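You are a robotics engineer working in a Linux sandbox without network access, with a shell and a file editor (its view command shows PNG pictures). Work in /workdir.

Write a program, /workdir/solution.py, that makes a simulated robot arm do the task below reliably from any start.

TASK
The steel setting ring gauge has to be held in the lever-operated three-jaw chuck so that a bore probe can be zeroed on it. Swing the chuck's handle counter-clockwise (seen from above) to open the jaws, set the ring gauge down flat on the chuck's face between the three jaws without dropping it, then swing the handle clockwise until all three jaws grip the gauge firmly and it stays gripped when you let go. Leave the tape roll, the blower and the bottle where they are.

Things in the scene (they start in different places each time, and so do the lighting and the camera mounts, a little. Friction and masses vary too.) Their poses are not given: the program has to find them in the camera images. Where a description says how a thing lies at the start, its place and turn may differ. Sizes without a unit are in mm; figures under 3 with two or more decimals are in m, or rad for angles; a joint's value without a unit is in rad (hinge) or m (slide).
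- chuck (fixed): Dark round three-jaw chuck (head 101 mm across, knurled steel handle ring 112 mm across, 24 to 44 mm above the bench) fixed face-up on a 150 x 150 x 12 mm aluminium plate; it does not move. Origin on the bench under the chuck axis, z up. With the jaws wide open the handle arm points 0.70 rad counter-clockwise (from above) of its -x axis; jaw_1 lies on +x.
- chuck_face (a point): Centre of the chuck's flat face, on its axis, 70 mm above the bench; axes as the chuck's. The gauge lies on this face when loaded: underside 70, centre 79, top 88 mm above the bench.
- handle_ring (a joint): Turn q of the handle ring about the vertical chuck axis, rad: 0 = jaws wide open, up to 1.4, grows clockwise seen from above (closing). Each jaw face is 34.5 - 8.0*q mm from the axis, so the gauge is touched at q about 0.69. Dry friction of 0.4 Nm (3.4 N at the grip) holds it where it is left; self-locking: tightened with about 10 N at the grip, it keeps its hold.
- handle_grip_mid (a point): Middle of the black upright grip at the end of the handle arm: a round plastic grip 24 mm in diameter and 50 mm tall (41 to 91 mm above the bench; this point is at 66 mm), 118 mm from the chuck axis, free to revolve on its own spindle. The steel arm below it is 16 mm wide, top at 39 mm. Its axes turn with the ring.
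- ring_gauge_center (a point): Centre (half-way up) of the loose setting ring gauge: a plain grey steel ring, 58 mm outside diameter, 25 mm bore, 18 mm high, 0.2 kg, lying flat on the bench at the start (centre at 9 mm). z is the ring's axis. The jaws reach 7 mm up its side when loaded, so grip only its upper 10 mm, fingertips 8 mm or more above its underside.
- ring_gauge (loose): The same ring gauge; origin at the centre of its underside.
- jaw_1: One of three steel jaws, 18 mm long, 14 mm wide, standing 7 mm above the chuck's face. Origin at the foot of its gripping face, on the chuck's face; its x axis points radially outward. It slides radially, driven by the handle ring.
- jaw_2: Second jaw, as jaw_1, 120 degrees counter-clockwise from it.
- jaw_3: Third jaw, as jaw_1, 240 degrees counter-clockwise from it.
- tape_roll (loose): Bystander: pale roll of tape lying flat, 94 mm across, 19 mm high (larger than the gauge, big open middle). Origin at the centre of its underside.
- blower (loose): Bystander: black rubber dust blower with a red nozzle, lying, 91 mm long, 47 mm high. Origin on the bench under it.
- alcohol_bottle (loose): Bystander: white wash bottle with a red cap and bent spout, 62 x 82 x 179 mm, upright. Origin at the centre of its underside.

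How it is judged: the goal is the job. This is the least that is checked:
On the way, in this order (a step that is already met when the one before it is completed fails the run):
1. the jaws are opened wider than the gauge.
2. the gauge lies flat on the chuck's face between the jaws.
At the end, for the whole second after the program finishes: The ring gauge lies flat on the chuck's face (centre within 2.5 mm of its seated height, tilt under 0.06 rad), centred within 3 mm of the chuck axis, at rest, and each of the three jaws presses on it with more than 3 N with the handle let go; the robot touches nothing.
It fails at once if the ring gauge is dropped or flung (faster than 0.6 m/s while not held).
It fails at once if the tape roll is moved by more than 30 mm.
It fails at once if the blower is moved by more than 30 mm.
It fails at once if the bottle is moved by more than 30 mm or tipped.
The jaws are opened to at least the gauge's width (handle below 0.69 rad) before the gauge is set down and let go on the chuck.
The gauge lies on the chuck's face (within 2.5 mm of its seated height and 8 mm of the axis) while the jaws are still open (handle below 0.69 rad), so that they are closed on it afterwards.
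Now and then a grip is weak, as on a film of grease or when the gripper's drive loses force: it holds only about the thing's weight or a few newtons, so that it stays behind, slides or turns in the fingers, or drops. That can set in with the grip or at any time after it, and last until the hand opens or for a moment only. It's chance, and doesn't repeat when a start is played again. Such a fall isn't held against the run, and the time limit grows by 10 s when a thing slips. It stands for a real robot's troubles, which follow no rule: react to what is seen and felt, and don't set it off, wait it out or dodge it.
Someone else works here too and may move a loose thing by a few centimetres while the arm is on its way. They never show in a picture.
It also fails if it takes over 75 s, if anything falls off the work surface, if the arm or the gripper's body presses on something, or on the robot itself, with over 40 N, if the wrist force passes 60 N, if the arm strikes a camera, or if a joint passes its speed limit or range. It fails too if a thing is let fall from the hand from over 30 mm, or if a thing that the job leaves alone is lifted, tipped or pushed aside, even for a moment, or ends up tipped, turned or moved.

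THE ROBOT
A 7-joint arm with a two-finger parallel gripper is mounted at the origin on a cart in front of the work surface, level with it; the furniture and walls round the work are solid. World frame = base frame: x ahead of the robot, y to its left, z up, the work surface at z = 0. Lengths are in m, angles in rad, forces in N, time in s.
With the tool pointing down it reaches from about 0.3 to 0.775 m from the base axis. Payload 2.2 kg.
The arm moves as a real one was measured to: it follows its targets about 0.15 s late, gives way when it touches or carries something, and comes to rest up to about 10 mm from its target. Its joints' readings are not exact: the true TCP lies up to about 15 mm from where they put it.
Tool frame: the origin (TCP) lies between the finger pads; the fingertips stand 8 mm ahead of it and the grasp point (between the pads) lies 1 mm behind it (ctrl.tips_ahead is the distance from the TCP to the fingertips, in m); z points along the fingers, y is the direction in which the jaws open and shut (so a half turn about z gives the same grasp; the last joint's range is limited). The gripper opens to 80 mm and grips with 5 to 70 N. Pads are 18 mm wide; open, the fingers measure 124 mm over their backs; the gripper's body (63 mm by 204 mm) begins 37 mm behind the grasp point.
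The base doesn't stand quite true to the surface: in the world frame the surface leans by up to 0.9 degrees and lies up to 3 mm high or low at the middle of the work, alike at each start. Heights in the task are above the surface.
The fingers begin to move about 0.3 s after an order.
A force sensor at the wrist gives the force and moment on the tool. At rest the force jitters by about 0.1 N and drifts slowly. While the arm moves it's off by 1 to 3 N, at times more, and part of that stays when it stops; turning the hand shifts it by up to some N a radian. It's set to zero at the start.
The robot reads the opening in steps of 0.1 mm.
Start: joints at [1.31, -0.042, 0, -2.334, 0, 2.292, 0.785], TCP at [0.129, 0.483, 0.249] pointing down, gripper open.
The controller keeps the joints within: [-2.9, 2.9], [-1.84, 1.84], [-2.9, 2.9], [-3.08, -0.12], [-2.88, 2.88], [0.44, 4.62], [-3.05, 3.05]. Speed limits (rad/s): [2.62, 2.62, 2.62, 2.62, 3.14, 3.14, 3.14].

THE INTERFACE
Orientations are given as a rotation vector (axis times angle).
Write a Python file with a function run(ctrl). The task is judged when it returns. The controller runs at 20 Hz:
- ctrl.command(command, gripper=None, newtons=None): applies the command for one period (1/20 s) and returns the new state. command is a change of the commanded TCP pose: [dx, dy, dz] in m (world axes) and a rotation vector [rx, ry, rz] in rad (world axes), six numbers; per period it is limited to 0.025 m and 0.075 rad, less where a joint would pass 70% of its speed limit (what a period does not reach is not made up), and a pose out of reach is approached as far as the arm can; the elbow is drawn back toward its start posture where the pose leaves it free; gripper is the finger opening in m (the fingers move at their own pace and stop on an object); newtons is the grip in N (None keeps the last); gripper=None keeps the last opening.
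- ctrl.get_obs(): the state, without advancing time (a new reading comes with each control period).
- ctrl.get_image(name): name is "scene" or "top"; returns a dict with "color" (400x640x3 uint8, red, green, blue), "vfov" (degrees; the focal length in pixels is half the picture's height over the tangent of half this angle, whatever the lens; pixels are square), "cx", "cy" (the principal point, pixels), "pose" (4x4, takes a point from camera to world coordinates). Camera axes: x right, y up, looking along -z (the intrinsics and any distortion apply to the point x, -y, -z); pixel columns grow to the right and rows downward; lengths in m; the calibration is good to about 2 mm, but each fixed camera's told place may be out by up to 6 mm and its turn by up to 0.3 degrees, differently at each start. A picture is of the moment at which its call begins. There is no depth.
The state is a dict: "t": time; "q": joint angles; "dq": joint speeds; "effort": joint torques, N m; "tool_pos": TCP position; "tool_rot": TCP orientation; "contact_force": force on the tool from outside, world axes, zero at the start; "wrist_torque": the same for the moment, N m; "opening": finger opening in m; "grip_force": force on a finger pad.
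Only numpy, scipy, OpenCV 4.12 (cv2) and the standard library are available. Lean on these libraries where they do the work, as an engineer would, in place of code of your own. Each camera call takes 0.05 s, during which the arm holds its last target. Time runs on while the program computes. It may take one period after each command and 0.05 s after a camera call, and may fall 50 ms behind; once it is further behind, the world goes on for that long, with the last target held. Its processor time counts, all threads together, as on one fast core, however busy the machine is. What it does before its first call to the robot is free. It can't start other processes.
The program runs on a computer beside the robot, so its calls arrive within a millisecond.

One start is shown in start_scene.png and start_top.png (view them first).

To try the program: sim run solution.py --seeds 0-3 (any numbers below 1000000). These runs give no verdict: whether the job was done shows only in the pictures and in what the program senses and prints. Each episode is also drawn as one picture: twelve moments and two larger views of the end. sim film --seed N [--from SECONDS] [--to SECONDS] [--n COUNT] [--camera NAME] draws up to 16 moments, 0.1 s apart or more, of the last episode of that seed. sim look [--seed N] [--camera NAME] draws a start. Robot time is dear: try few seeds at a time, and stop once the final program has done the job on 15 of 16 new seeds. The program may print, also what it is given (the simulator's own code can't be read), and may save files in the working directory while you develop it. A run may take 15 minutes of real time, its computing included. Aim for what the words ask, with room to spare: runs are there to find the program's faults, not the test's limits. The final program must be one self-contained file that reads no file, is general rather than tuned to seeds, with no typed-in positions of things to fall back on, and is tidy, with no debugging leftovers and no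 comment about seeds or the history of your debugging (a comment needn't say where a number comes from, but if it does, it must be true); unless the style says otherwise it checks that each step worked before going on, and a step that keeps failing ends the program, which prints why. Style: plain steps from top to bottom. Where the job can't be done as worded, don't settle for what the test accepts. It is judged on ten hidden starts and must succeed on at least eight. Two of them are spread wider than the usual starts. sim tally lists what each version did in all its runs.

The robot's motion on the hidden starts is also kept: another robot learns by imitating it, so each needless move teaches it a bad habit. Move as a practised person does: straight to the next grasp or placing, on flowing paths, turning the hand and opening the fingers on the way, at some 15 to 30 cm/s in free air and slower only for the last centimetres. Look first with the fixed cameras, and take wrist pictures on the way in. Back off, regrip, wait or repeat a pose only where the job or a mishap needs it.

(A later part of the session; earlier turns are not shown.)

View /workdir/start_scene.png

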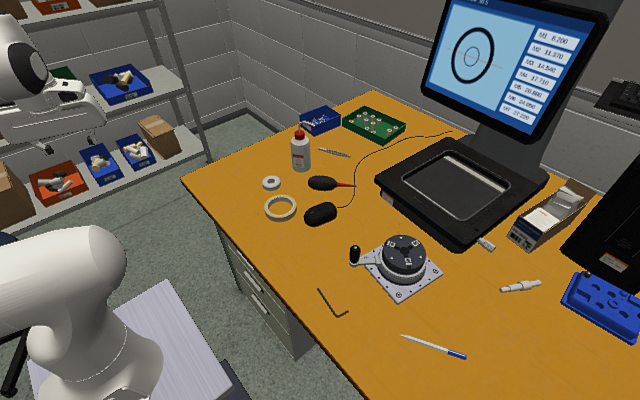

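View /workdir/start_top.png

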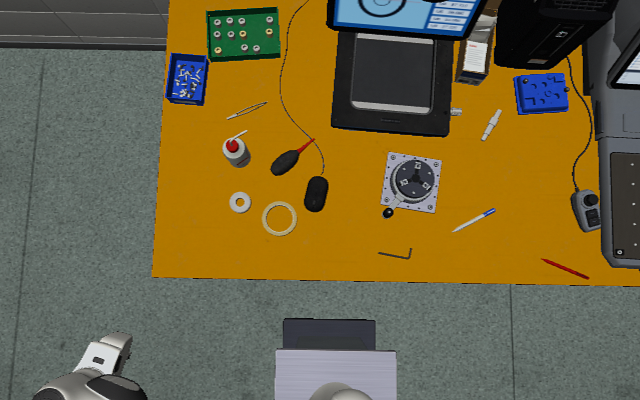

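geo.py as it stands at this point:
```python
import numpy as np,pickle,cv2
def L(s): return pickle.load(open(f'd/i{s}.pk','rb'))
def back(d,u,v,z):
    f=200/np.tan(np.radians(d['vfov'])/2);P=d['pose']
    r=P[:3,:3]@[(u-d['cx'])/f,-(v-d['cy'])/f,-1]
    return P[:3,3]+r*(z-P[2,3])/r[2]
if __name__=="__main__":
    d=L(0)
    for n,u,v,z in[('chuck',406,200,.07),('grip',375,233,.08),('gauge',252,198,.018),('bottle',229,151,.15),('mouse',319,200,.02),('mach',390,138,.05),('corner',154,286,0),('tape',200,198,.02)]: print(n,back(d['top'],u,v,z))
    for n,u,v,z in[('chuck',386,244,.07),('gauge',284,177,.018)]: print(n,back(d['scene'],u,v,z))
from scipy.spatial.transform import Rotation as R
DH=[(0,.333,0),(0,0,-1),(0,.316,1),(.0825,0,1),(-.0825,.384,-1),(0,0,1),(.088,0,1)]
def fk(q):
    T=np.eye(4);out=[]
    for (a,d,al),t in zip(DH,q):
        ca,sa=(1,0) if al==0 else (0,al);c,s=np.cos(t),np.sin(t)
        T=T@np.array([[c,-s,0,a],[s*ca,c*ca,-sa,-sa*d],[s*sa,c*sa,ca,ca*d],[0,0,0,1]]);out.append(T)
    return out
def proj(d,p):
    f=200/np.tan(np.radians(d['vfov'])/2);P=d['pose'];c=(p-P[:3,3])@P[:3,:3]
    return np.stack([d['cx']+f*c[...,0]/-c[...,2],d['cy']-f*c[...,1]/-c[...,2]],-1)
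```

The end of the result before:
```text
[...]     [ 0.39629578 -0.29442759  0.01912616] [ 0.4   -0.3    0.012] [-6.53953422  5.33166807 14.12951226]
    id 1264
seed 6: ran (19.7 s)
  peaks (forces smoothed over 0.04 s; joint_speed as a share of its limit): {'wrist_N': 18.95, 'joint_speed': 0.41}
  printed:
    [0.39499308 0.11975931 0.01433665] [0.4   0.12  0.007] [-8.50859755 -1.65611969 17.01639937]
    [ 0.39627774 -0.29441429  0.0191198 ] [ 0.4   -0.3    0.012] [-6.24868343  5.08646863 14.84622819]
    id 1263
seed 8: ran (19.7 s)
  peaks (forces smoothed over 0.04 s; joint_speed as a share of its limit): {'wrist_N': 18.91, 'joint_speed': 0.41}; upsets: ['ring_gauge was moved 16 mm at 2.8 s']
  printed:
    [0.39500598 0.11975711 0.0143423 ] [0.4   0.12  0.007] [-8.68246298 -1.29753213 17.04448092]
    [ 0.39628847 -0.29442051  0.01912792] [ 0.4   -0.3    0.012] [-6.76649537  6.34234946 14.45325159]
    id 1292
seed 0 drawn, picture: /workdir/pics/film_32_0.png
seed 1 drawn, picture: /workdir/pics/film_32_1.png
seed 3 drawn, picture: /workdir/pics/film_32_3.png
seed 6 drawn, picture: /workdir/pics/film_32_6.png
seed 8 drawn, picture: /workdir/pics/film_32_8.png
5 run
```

```bash
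cd /workdir; cat > a2.py <<'E'
from geo import *
log,pics,touch=pickle.load(open('d/c0.pk','rb'))
def tool(o):
    T=np.eye(4);T[:3,:3]=R.from_rotvec(o['tool_rot']).as_matrix();T[:3,3]=o['tool_pos'];return T
sc=[p for p in pics if p[0]=='scene']
out=[];out2=[]
for n,o,d in [sc[i] for i in(2,3,4,5,7,9,11,13,14,16,18,20)]:
    T=tool(o);im=cv2.copyMakeBorder(d['color'][:,:,::-1],100,100,100,100,0)
    x,y=proj(d,o['tool_pos']).astype(int)+100
    out.append(cv2.resize(im[y-22:y+18,x-32:x+32],None,fx=10,fy=10,interpolation=cv2.INTER_NEAREST))
    x,y=proj(d,o['tool_pos']+[0,0,.2]).astype(int)+100
    c=cv2.resize(im[y-80:y+80,x-80:x+80],None,fx=3,fy=3,interpolation=cv2.INTER_CUBIC)
    for P in([0,0,-.28],[0,0,-.30],[0,.06,-.13],[0,0,0]):
        t=(proj(d,T[:3,:3]@P+T[:3,3])+100-[x-80,y-80]+.5)*3;cv2.circle(c,tuple(t.astype(int)),3,(0,255,0),-1)
    out2.append(c)
cv2.imwrite('pics/a.png',np.vstack([np.hstack(out[i*3:i*3+3]) for i in range(4)]))
cv2.imwrite('pics/b.png',np.vstack([np.hstack(out2[i*4:i*4+4]) for i in range(3)]))
E
python3 a2.py
```

View /workdir/pics/a.png

View /workdir/pics/b.png

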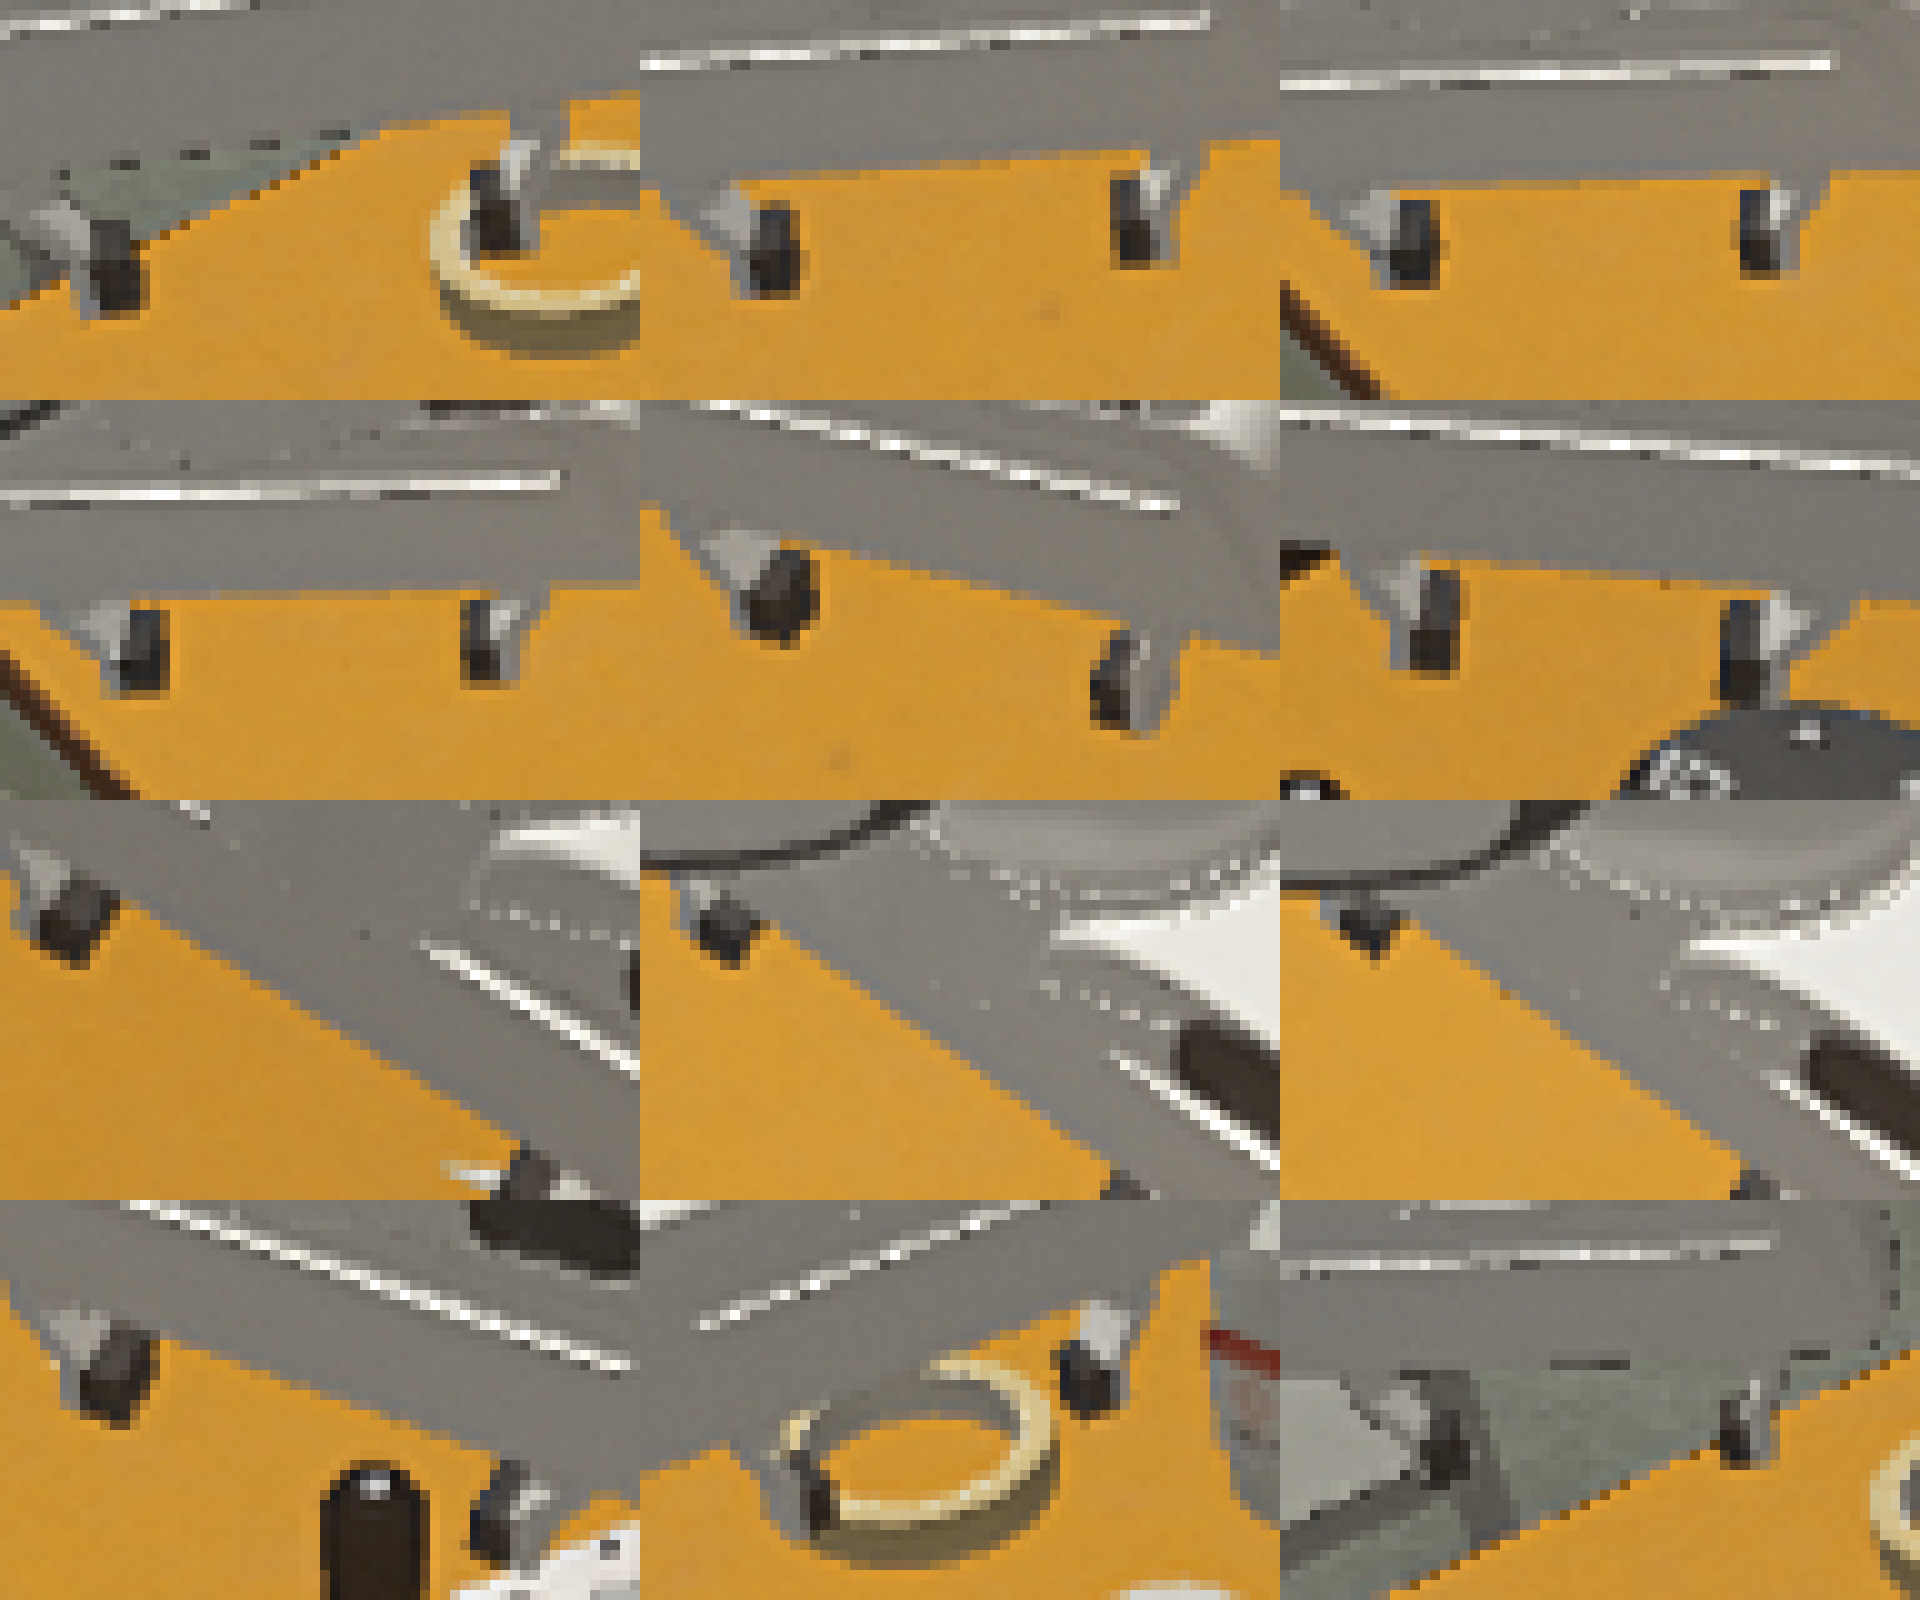

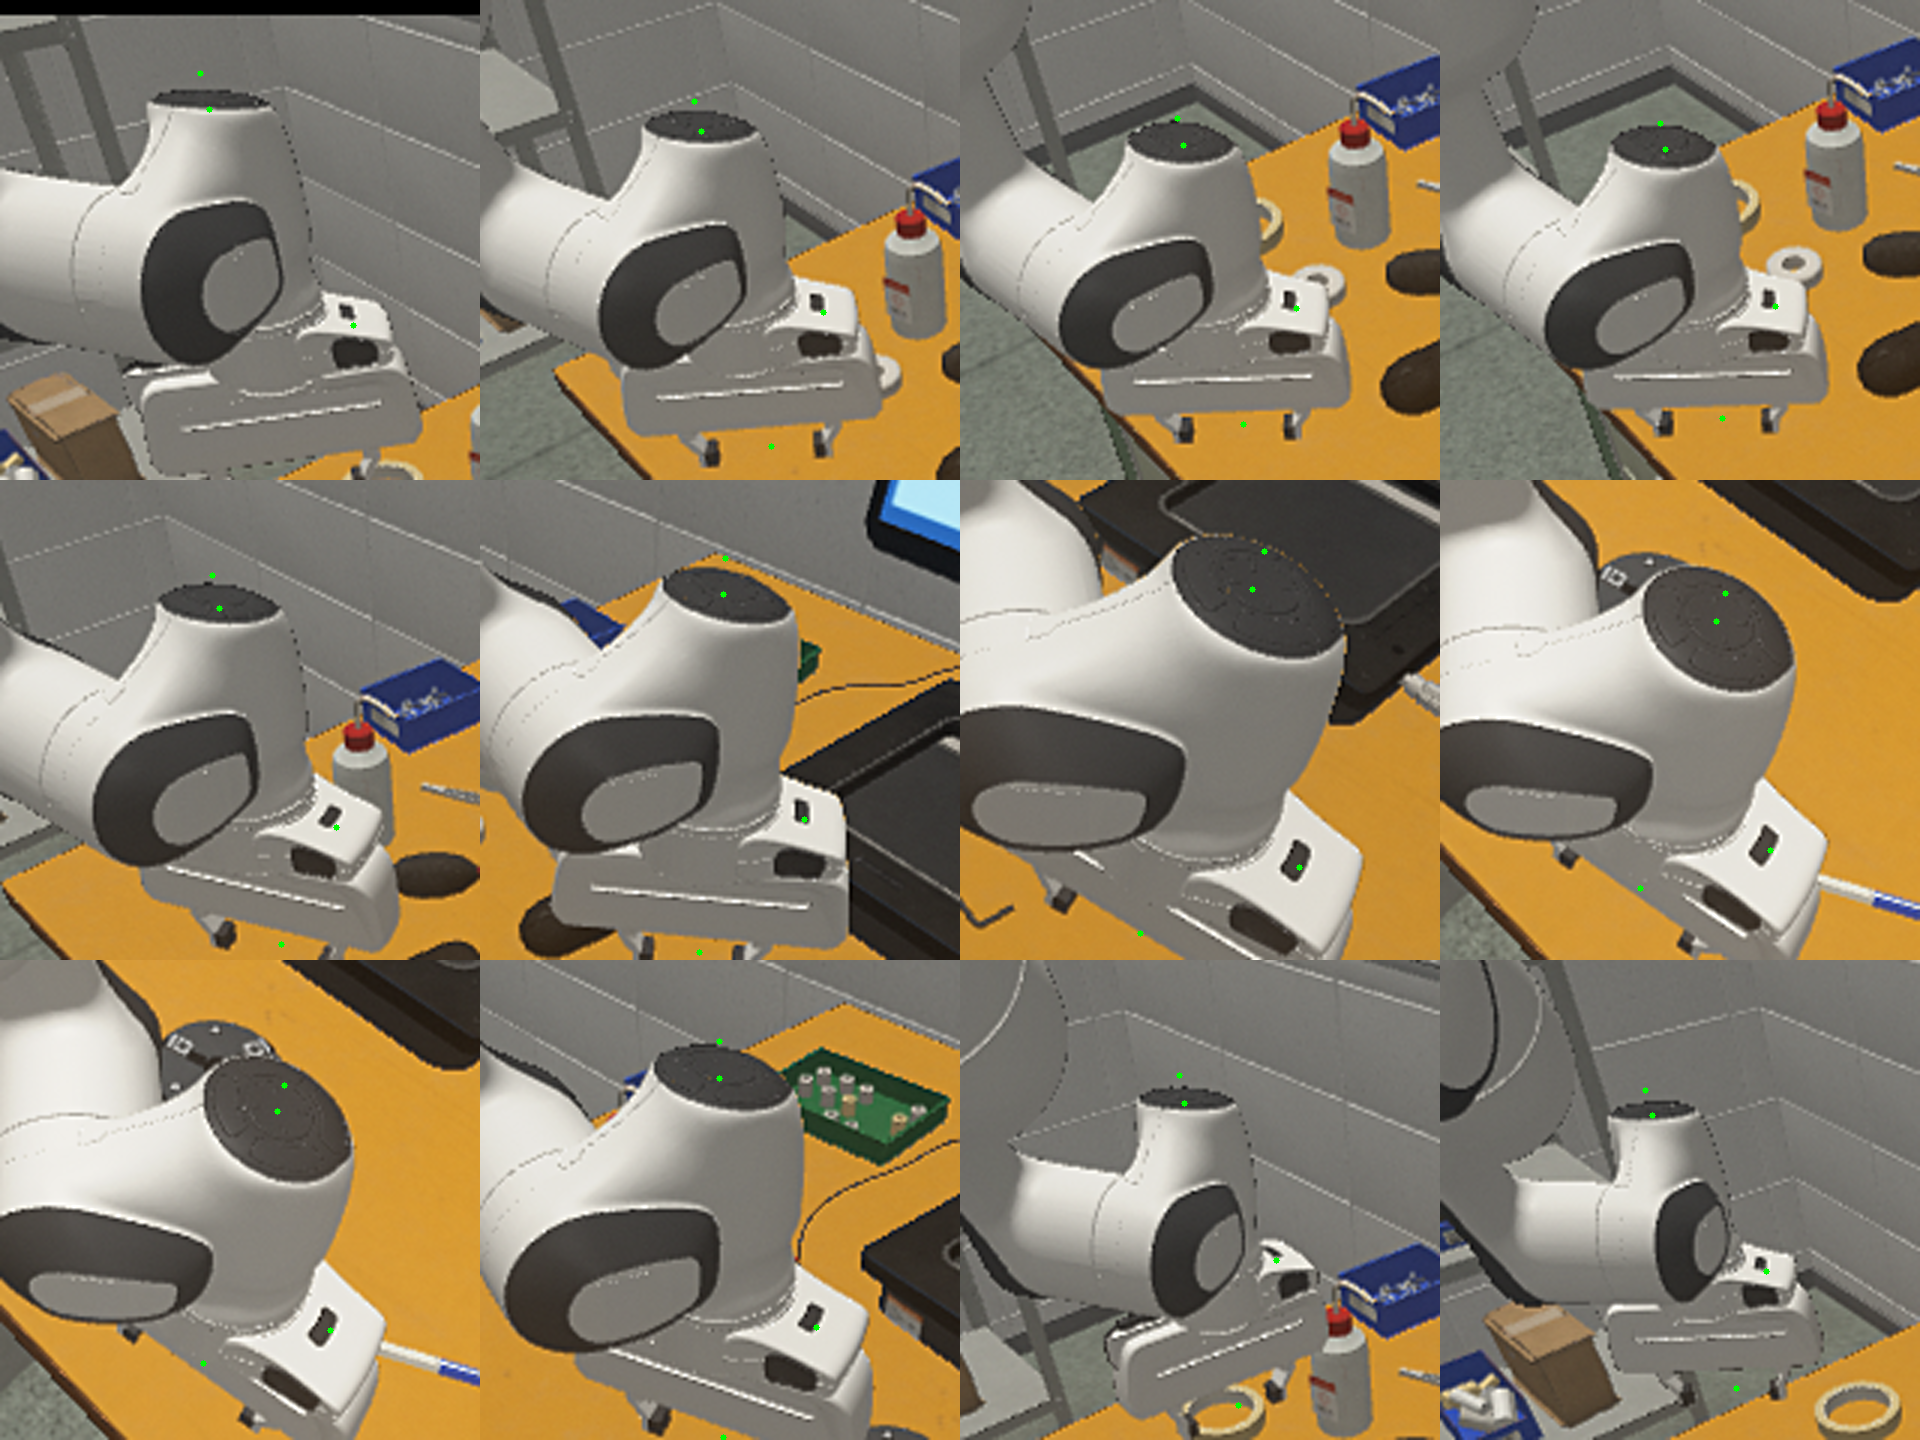

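```bash
cd /workdir; cat > vis.py <<'E'
import itertools

import cv2
import numpy as np
from scipy.ndimage import map_coordinates
from scipy.spatial.transform import Rotation

cv2.setNumThreads(1)

def box(x, y, z):
    return np.array(list(itertools.product(x, y, z)), float)


def circle(radius, z, count=32):
    a = np.linspace(0, 2 * np.pi, count, endpoint=False)
    return np.c_[radius * np.cos(a), radius * np.sin(a), np.full(count, z)]


def pose(position=(0, 0, 0), rotvec=(0, 0, 0)):
    """4x4 transform, or a stack of them."""
    position, rotvec = np.broadcast_arrays(position, rotvec)
    out = np.zeros(position.shape[:-1] + (4, 4))
    out[..., :3, :3] = Rotation.from_rotvec(np.array(rotvec, float)).as_matrix()
    out[..., :3, 3] = position
    out[..., 3, 3] = 1
    return out


def apply(transform, points):
    return points @ np.swapaxes(transform[..., :3, :3], -1, -2) + transform[..., None, :3, 3]

X, Y, Z = np.eye(3)
LINKS = [pose((a, 0, 0), twist * np.pi / 2 * X) @ pose((0, 0, d)) for a, d, twist in
         [(0, .333, 0), (0, 0, -1), (0, .316, 1), (.0825, 0, 1), (-.0825, .384, -1), (0, 0, 1), (.088, 0, 1)]]
FLANGE = pose((0, 0, .2112), -np.pi / 4 * Z)

def wrist_and_tool(q):
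    frame = np.eye(4)
    for i, link in enumerate(LINKS):
        wrist = frame @ link
        frame = wrist @ pose(rotvec=q[..., i, None] * Z)
    return wrist, frame @ FLANGE

class Picture:
    def __init__(self, name, image, obs):
        self.name, self.q, self.opening = name, obs["q"], obs["opening"]
        self.told_pose = image["pose"]
        self.color = image["color"]
        self.focal = self.color.shape[0] / 2 / np.tan(np.radians(image["vfov"]) / 2)
        self.centre = np.array([image["cx"], image["cy"]])
        red, green, blue = cv2.split(self.color.astype(np.float32))
        self.channels = {"dark": -red, "pale": blue, "off_bench": blue - green}
        self.fields = {}

    def project(self, camera_from_frame, points):
        p = apply(camera_from_frame, points)
        return self.centre + self.focal * p[..., :2] * (1, -1) / -p[..., 2:]

    def field(self, channel):
        if channel not in self.fields:
            gx, gy = (cv2.Sobel(self.channels[channel], -1, *d, scale=1 / 8) for d in ((1, 0), (0, 1)))
            self.fields[channel] = cv2.merge([gx, gy]) / np.sqrt(gx * gx + gy * gy + 10 ** 2)[..., None]
        return self.fields[channel]

def outline(picture, view, body, spacing=1.5):
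    uv = picture.project(view, body)
    a = cv2.convexHull(uv.astype(np.float32), returnPoints=False)[:, 0]
    b = np.roll(a, -1)
    side = uv[b] - uv[a]
    length = np.linalg.norm(side, axis=1)
    ends = np.cumsum(length)
    count = int(np.clip(ends[-1] / spacing, 20, 100))
    along = (np.arange(count) + .5) * ends[-1] / count
    k = np.searchsorted(ends, along)
    back = ((ends[k] - along) / length[k])[:, None]
    return body[a[k]] * back + body[b[k]] * (1 - back), side[k, ::-1] * (-1, 1) / length[k, None],(a[k],b[k],back)

def best_shift(field, uv, normals, reach):
    corner = np.floor(uv.min(0)).astype(int)
    cells = np.round(uv - corner).astype(int)
    size = cells.max(0) + 1
    kernel = np.zeros((size[1], size[0], 2), np.float32)
    np.add.at(kernel, (cells[:, 1], cells[:, 0]), normals / len(uv))
    low = np.maximum(corner - reach, 0)
    high = np.maximum(corner + size + reach, 0)
    window = field[low[1]:high[1], low[0]:high[0]]
    if window.shape[0] < size[1] or window.shape[1] < size[0]:
        return np.zeros(2), 0.
    _, score, _, at = cv2.minMaxLoc(cv2.matchTemplate(window, kernel, cv2.TM_CCORR))
    return low + at - corner, score

def edge_offsets(channel, uv, normals):
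    steps = np.arange(-2.25, 2.3, .25)
    at = uv[:, None] + steps[:, None] * normals[:, None]
    profile = map_coordinates(channel, [at[..., 1], at[..., 0]], order=1, mode="nearest")
    rise = profile[:, 4:] - profile[:, :-4]
    peak = rise.max(1)
    weight = np.maximum(rise - .5 * peak[:, None], 0) + 1e-9
    offset = weight @ steps[2:-2] / weight.sum(1)
    return offset, (peak > 15) & (np.abs(offset) < 1.25)
E
cat > bundle.py <<'E'
from vis import *
import pickle,sys
from scipy.optimize import least_squares
from geo import back
np.set_printoptions(precision=2,suppress=True,linewidth=160)
seeds=[0,1,3,6,8]
D={s:pickle.load(open(f'd/c{s}.pk','rb')) for s in seeds}
l,p=pickle.load(open('d/e1.pk','rb'));D[0][1].extend(p[2:])
names=dict(dq=(np.zeros(7),.02),bench=(np.zeros(3),[.003,.015,.015]),
 cap=([0,0,-.072,0,0,.037],[.005,.005,.02,.1,.1,.01]),btn=([0,.058,-.137,.3,.012,.006],[.001,.01,.01,.3,.005,.005]),pad=([.009,.009,-.009,.008,0],[.002,.003,.004,.001,.001]),
 fo=([0,0],.01))
def ch0(pic):
    d=dict(vfov=np.degrees(2*np.arctan(200/pic.focal)),cx=pic.centre[0],cy=pic.centre[1],pose=pic.told_pose)
    v=np.linalg.inv(pic.told_pose)@pose((.55,-.1,0));pts,n,_=outline(pic,v,circle(.0505,.07));uv=pic.project(v,pts)
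    sh,sc=best_shift(pic.field('dark'),uv,n,600);c=back(d,*(pic.project(v,np.array([[0,0,.07]]))[0]+sh),.07)
    r=[]
    for yaw in np.arange(-.78,.78,.03):
        v=np.linalg.inv(pic.told_pose)@pose((*c[:2],0),yaw*Z);pts,n,_=outline(pic,v,PLATE);r.append((best_shift(pic.field('off_bench'),pic.project(v,pts),n,2)[1],yaw))
    print(sc,c,max(r));return [c[0],c[1],max(r)[1]]
PLATE=box((-.075,.075),(-.075,.075),(0,.012))
P={s:[Picture(n,d,o) for n,o,d in D[s][1]] for s in seeds}
for s in seeds:
    for n in('scene','top'): names[n,s]=(np.zeros(6),[.0035]*3+[.003]*3)
    names['ch',s]=(ch0(P[s][1]),.05)
idx={};x0=[];sg=[]
for k,(m,g) in names.items(): idx[k]=slice(len(x0),len(x0)+len(m));x0+=list(m);sg+=list(np.broadcast_to(g,len(m)))
x0=np.array(x0);sg=np.array(sg)
def bench(x): b=x[idx['bench']];return pose((.55,0,b[0]),(b[1],b[2],0))@pose((-.55,0,0))
def body(x,f,pic):
    if f=='cap': c=x[idx['cap']];return apply(pose(c[:3],(c[3],c[4],0)),circle(c[5],0))
    if f=='btn': c=x[idx['btn']];return apply(pose(c[:3],c[3]*X),box((-c[4],c[4]),(-c[5],c[5]),(0,)))
    if f[:3]=='pad':
        c=x[idx['pad']];g=1 if f[3]=='+' else -1;h=pic.opening/2+c[4];return box((-c[0],c[0]),(g*h,g*(h+c[1])),(c[2],c[3]))
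    if f=='plate': return PLATE
    if f=='face': return circle(.0505,.07)+[*x[idx['fo']],0]
def views(x,s,pic):
    c=x[idx[pic.name,s]];C=np.linalg.inv(pic.told_pose@pose(c[:3],c[3:]))
    w,t=wrist_and_tool(pic.q+x[idx['dq']]);h=x[idx['ch',s]];ch=C@bench(x)@pose((h[0],h[1],0),h[2]*Z)
    return {'cap':C@w,'btn':C@t,'pad+':C@t,'pad-':C@t,'plate':ch,'face':ch}
HB=box((-.033,.033),(-.102,.102),(-.1,-.038))
def measure(x,reach):
    M=[]
    for s in seeds:
        for i,pic in enumerate(P[s]):
            V=views(x,s,pic);m=[]
            fs=['plate']+(['face'] if pic.name=='top' else []) if i<2 else ['cap','btn','pad+','pad-'] if pic.name=='scene' else ['cap']
            for f in fs:
                v=V[f];pts,n,(a,b,t)=outline(pic,v,body(x,f,pic));uv=pic.project(v,pts);keep=np.ones(len(uv),bool)
                if f[:3]=='pad':
                    eye=np.linalg.inv(v)[:3,3];g=1 if f[3]=='+' else -1
                    if g*eye[1]/abs(eye[0])>.15: continue
                    hull=cv2.convexHull(pic.project(v,HB).astype(np.float32));keep=np.array([cv2.pointPolygonTest(hull,tuple(u),True)<-.5 for u in uv])
                    if keep.mean()<.7: continue
                ch='off_bench' if f=='plate' else 'dark'
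                sh,sc=best_shift(pic.field(ch),uv[keep],n[keep],reach)
                if sc<.55: continue
                if reach<3: sh=sh*0
                off,ok=edge_offsets(pic.channels[ch],uv+sh,n);ok&=keep
                if ok.sum()<10: continue
                m.append((f,a[ok],b[ok],t[ok],n[ok],(((uv+sh)*n).sum(1)+off)[ok],sc))
            M.append((s,pic,m))
    return M
def raw(x,s,pic,m):
    V=views(x,s,pic);out=[]
    for f,a,b,t,n,z,sc in m:
        B=body(x,f,pic);out.append((pic.project(V[f],B[a]*t+B[b]*(1-t))*n).sum(1)-z)
    return out
def touch(x):
    r=[]
    for o in D[0][2]:
        T=np.linalg.inv(bench(x))@wrist_and_tool(o['q']+x[idx['dq']])[1];r.append(apply(T,box((-.008,.008),(-.045,.045),(.008,)))[:,2].min())
    return np.array(r)
x=x0.copy()
for it,reach in enumerate([7,5,4,2,2]):
    M=measure(x,reach)
    for k in range(2):
        A=np.diag(1/sg**2);g=(x-x0)/sg**2
        for s,pic,m in M:
            if not m: continue
            r=np.concatenate(raw(x,s,pic,m));ii=np.concatenate([np.arange(len(x))[idx[k]] for k in['dq','bench','cap','btn','pad','fo',(pic.name,s),('ch',s)]])
            J=np.array([(np.concatenate(raw(x+1e-6*np.eye(len(x))[j],s,pic,m))-r)/1e-6 for j in ii]).T
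            w=1/.5**2/(1+(r/(2 if it==0 else .4))**2);A[np.ix_(ii,ii)]+=J.T@(J*w[:,None]);g[ii]+=J.T@(w*r)
        x=x-np.linalg.solve(A,g)
    print(it,'touch',touch(x)*1e3)
sd=np.sqrt(np.diag(np.linalg.inv(A)))
for k in idx: print(k,x[idx[k]]*1e3,'+-',sd[idx[k]]*1e3)
st={}
for s,pic,m in M:
    for mm,r in zip(m,raw(x,s,pic,m)): st.setdefault((mm[0],pic.name),[]).append([*np.linalg.lstsq(mm[4],r,rcond=None)[0],r.std(),mm[6]])
for k,v in st.items(): print(k,len(v),np.mean(v,0),np.std(v,0))
for pic in P[0][::4]: print(wrist_and_tool(pic.q)[1][:3,3],1e3*(np.linalg.inv(bench(x))@wrist_and_tool(pic.q+x[idx['dq']])[1]-wrist_and_tool(pic.q)[1])[:3,3])
pickle.dump({k:x[idx[k]] for k in idx},open('d/bundle.pk','wb'))
E
time OMP_NUM_THREADS=1 python3 bundle.py
```

```text
0.9261102080345154 [ 0.56 -0.17  0.07] (0.944643497467041, np.float64(-0.2999999999999996))
0.913111686706543 [ 0.58 -0.19  0.07] (0.9520431160926819, np.float64(0.2700000000000009))
0.9312729239463806 [ 0.62 -0.2   0.07] (0.9575039148330688, np.float64(0.06000000000000072))
0.9200738668441772 [ 0.53 -0.09  0.07] (0.9343932271003723, np.float64(-0.05999999999999939))
0.9473719596862793 [ 0.55 -0.1   0.07] (0.9477436542510986, np.float64(0.1500000000000008))
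0 touch [6.67 1.91]
1 touch [ 2.68 -2.21]
2 touch [ 1.34 -5.13]
3 touch [ 0.75 -7.03]
4 touch [ 0.52 -7.6 ]
dq [-1.38  9.43  6.32 -0.99 22.12 -3.16 -9.24] +- [1.06 0.3  0.59 0.43 1.76 1.53 3.33]
bench [ -0.41 -26.41  24.5 ] +- [0.75 2.74 2.58]
cap [  -0.43   -0.02  -73.54    0.71 -175.68   34.36] +- [0.19 0.19 0.5  1.29 1.56 0.02]
btn [  -0.25   58.22 -143.19  306.45   10.7     4.82] +- [ 0.2   0.11  0.52 13.89  0.05  0.03]
pad [ 9.64  9.25 -6.89  6.63 -0.28] +- [0.35 0.15 0.64 0.58 0.1 ]
fo [-2.54 -0.37] +- [0.22 0.23]
('scene', 0) [-0.75  0.63 -4.22 -1.61 -1.54  7.12] +- [0.26 0.46 0.45 0.38 0.7  0.69]
('top', 0) [-0.21 -3.05 -0.01 -0.57 -0.2   4.03] +- [0.53 0.59 0.57 0.59 0.43 0.9 ]
('ch', 0) [ 557.58 -166.49 -290.29] +- [0.33 0.54 2.9 ]
('scene', 1) [-3.18  3.22  2.66 -3.61 -1.95  1.19] +- [0.27 0.47 0.45 0.41 0.72 0.69]
('top', 1) [ 0.88  3.09  2.89  1.25 -4.96  0.78] +- [0.59 0.63 0.58 0.64 0.49 0.91]
('ch', 1) [ 586.25 -200.61  267.73] +- [0.35 0.56 2.7 ]
('scene', 3) [ 2.29  0.76  2.88  0.41  1.12 -3.13] +- [0.3  0.47 0.46 0.41 0.72 0.7 ]
('top', 3) [-1.12 -1.19 -1.    0.75  2.59 -1.63] +- [0.61 0.68 0.58 0.67 0.51 0.91]
('ch', 3) [ 620.24 -196.87   48.44] +- [0.37 0.59 2.85]
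('scene', 6) [ 0.49 -3.2   0.   -3.19 -2.11 -2.64] +- [0.28 0.48 0.46 0.45 0.72 0.7 ]
('top', 6) [ 1.24  3.45  0.7  -1.72  1.43 -3.85] +- [0.63 0.68 0.58 0.67 0.54 0.91]
('ch', 6) [534.89 -89.72 -74.46] +- [0.32 0.52 2.95]
('scene', 8) [-1.69 -0.06  0.57  0.39  3.64 -0.78] +- [0.3  0.48 0.45 0.46 0.74 0.69]
('top', 8) [-1.93 -0.01 -1.29  0.3   1.33  0.1 ] +- [0.63 0.68 0.59 0.67 0.55 0.91]
('ch', 8) [ 552.67 -100.86  172.47] +- [0.32 0.54 2.9 ]
('plate', 'scene') 5 [-0.13  0.05  0.29  0.75] [0.03 0.04 0.06 0.01]
('plate', 'top') 5 [ 0.02 -0.06  0.18  0.95] [0.04 0.03 0.01 0.01]
('face', 'top') 5 [ 0.13 -0.19  0.41  0.86] [0.17 0.08 0.04 0.07]
('cap', 'scene') 100 [ 0.09 -0.02  0.33  0.87] [0.23 0.13 0.06 0.11]
('btn', 'scene') 110 [0.   0.   0.21 0.91] [0.13 0.12 0.07 0.05]
('pad-', 'scene') 22 [-0.01 -0.08  0.36  0.84] [0.15 0.2  0.08 0.05]
('cap', 'top') 110 [-0.02  0.09  0.34  0.96] [0.12 0.07 0.07 0.03]
('pad+', 'scene') 17 [-0.09 -0.01  0.4   0.89] [0.19 0.14 0.1  0.06]
[0.13 0.48 0.25] [-10.99  -7.09  -2.85]
[0.41 0.2  0.2 ] [-8.39 -3.33 -2.63]
[0.39 0.12 0.03] [-5.1  -0.97 -4.84]
[0.43 0.1  0.07] [-5.69 -1.24 -4.91]
[ 0.48 -0.04  0.15] [-6.12 -0.93 -7.55]
[ 0.46 -0.24  0.12] [ -4.08   1.27 -13.7 ]
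[ 0.4  -0.29  0.07] [ -2.98   2.71 -16.33]
[ 0.4  -0.29  0.02] [ -2.33   4.21 -16.37]
[ 0.45 -0.1   0.15] [-5.62 -0.06 -9.66]
[0.52 0.25 0.12] [-7.67 -0.32  0.63]
[0.46 0.42 0.08] [-7.62 -1.12  2.79]
[ 0.45 -0.05  0.12] [-5.77 -0.32 -8.27]
[ 0.45 -0.05  0.12] [-5.75 -0.11 -8.3 ]
[0.42 0.1  0.12] [-6.56 -0.86 -4.75]
[0.42 0.3  0.05] [-6.23 -0.69 -0.18]
[0.42 0.3  0.05] [-5.84 -1.58 -0.68]

real	0m21.097s
user	0m19.819s
sys	0m1.066s
```

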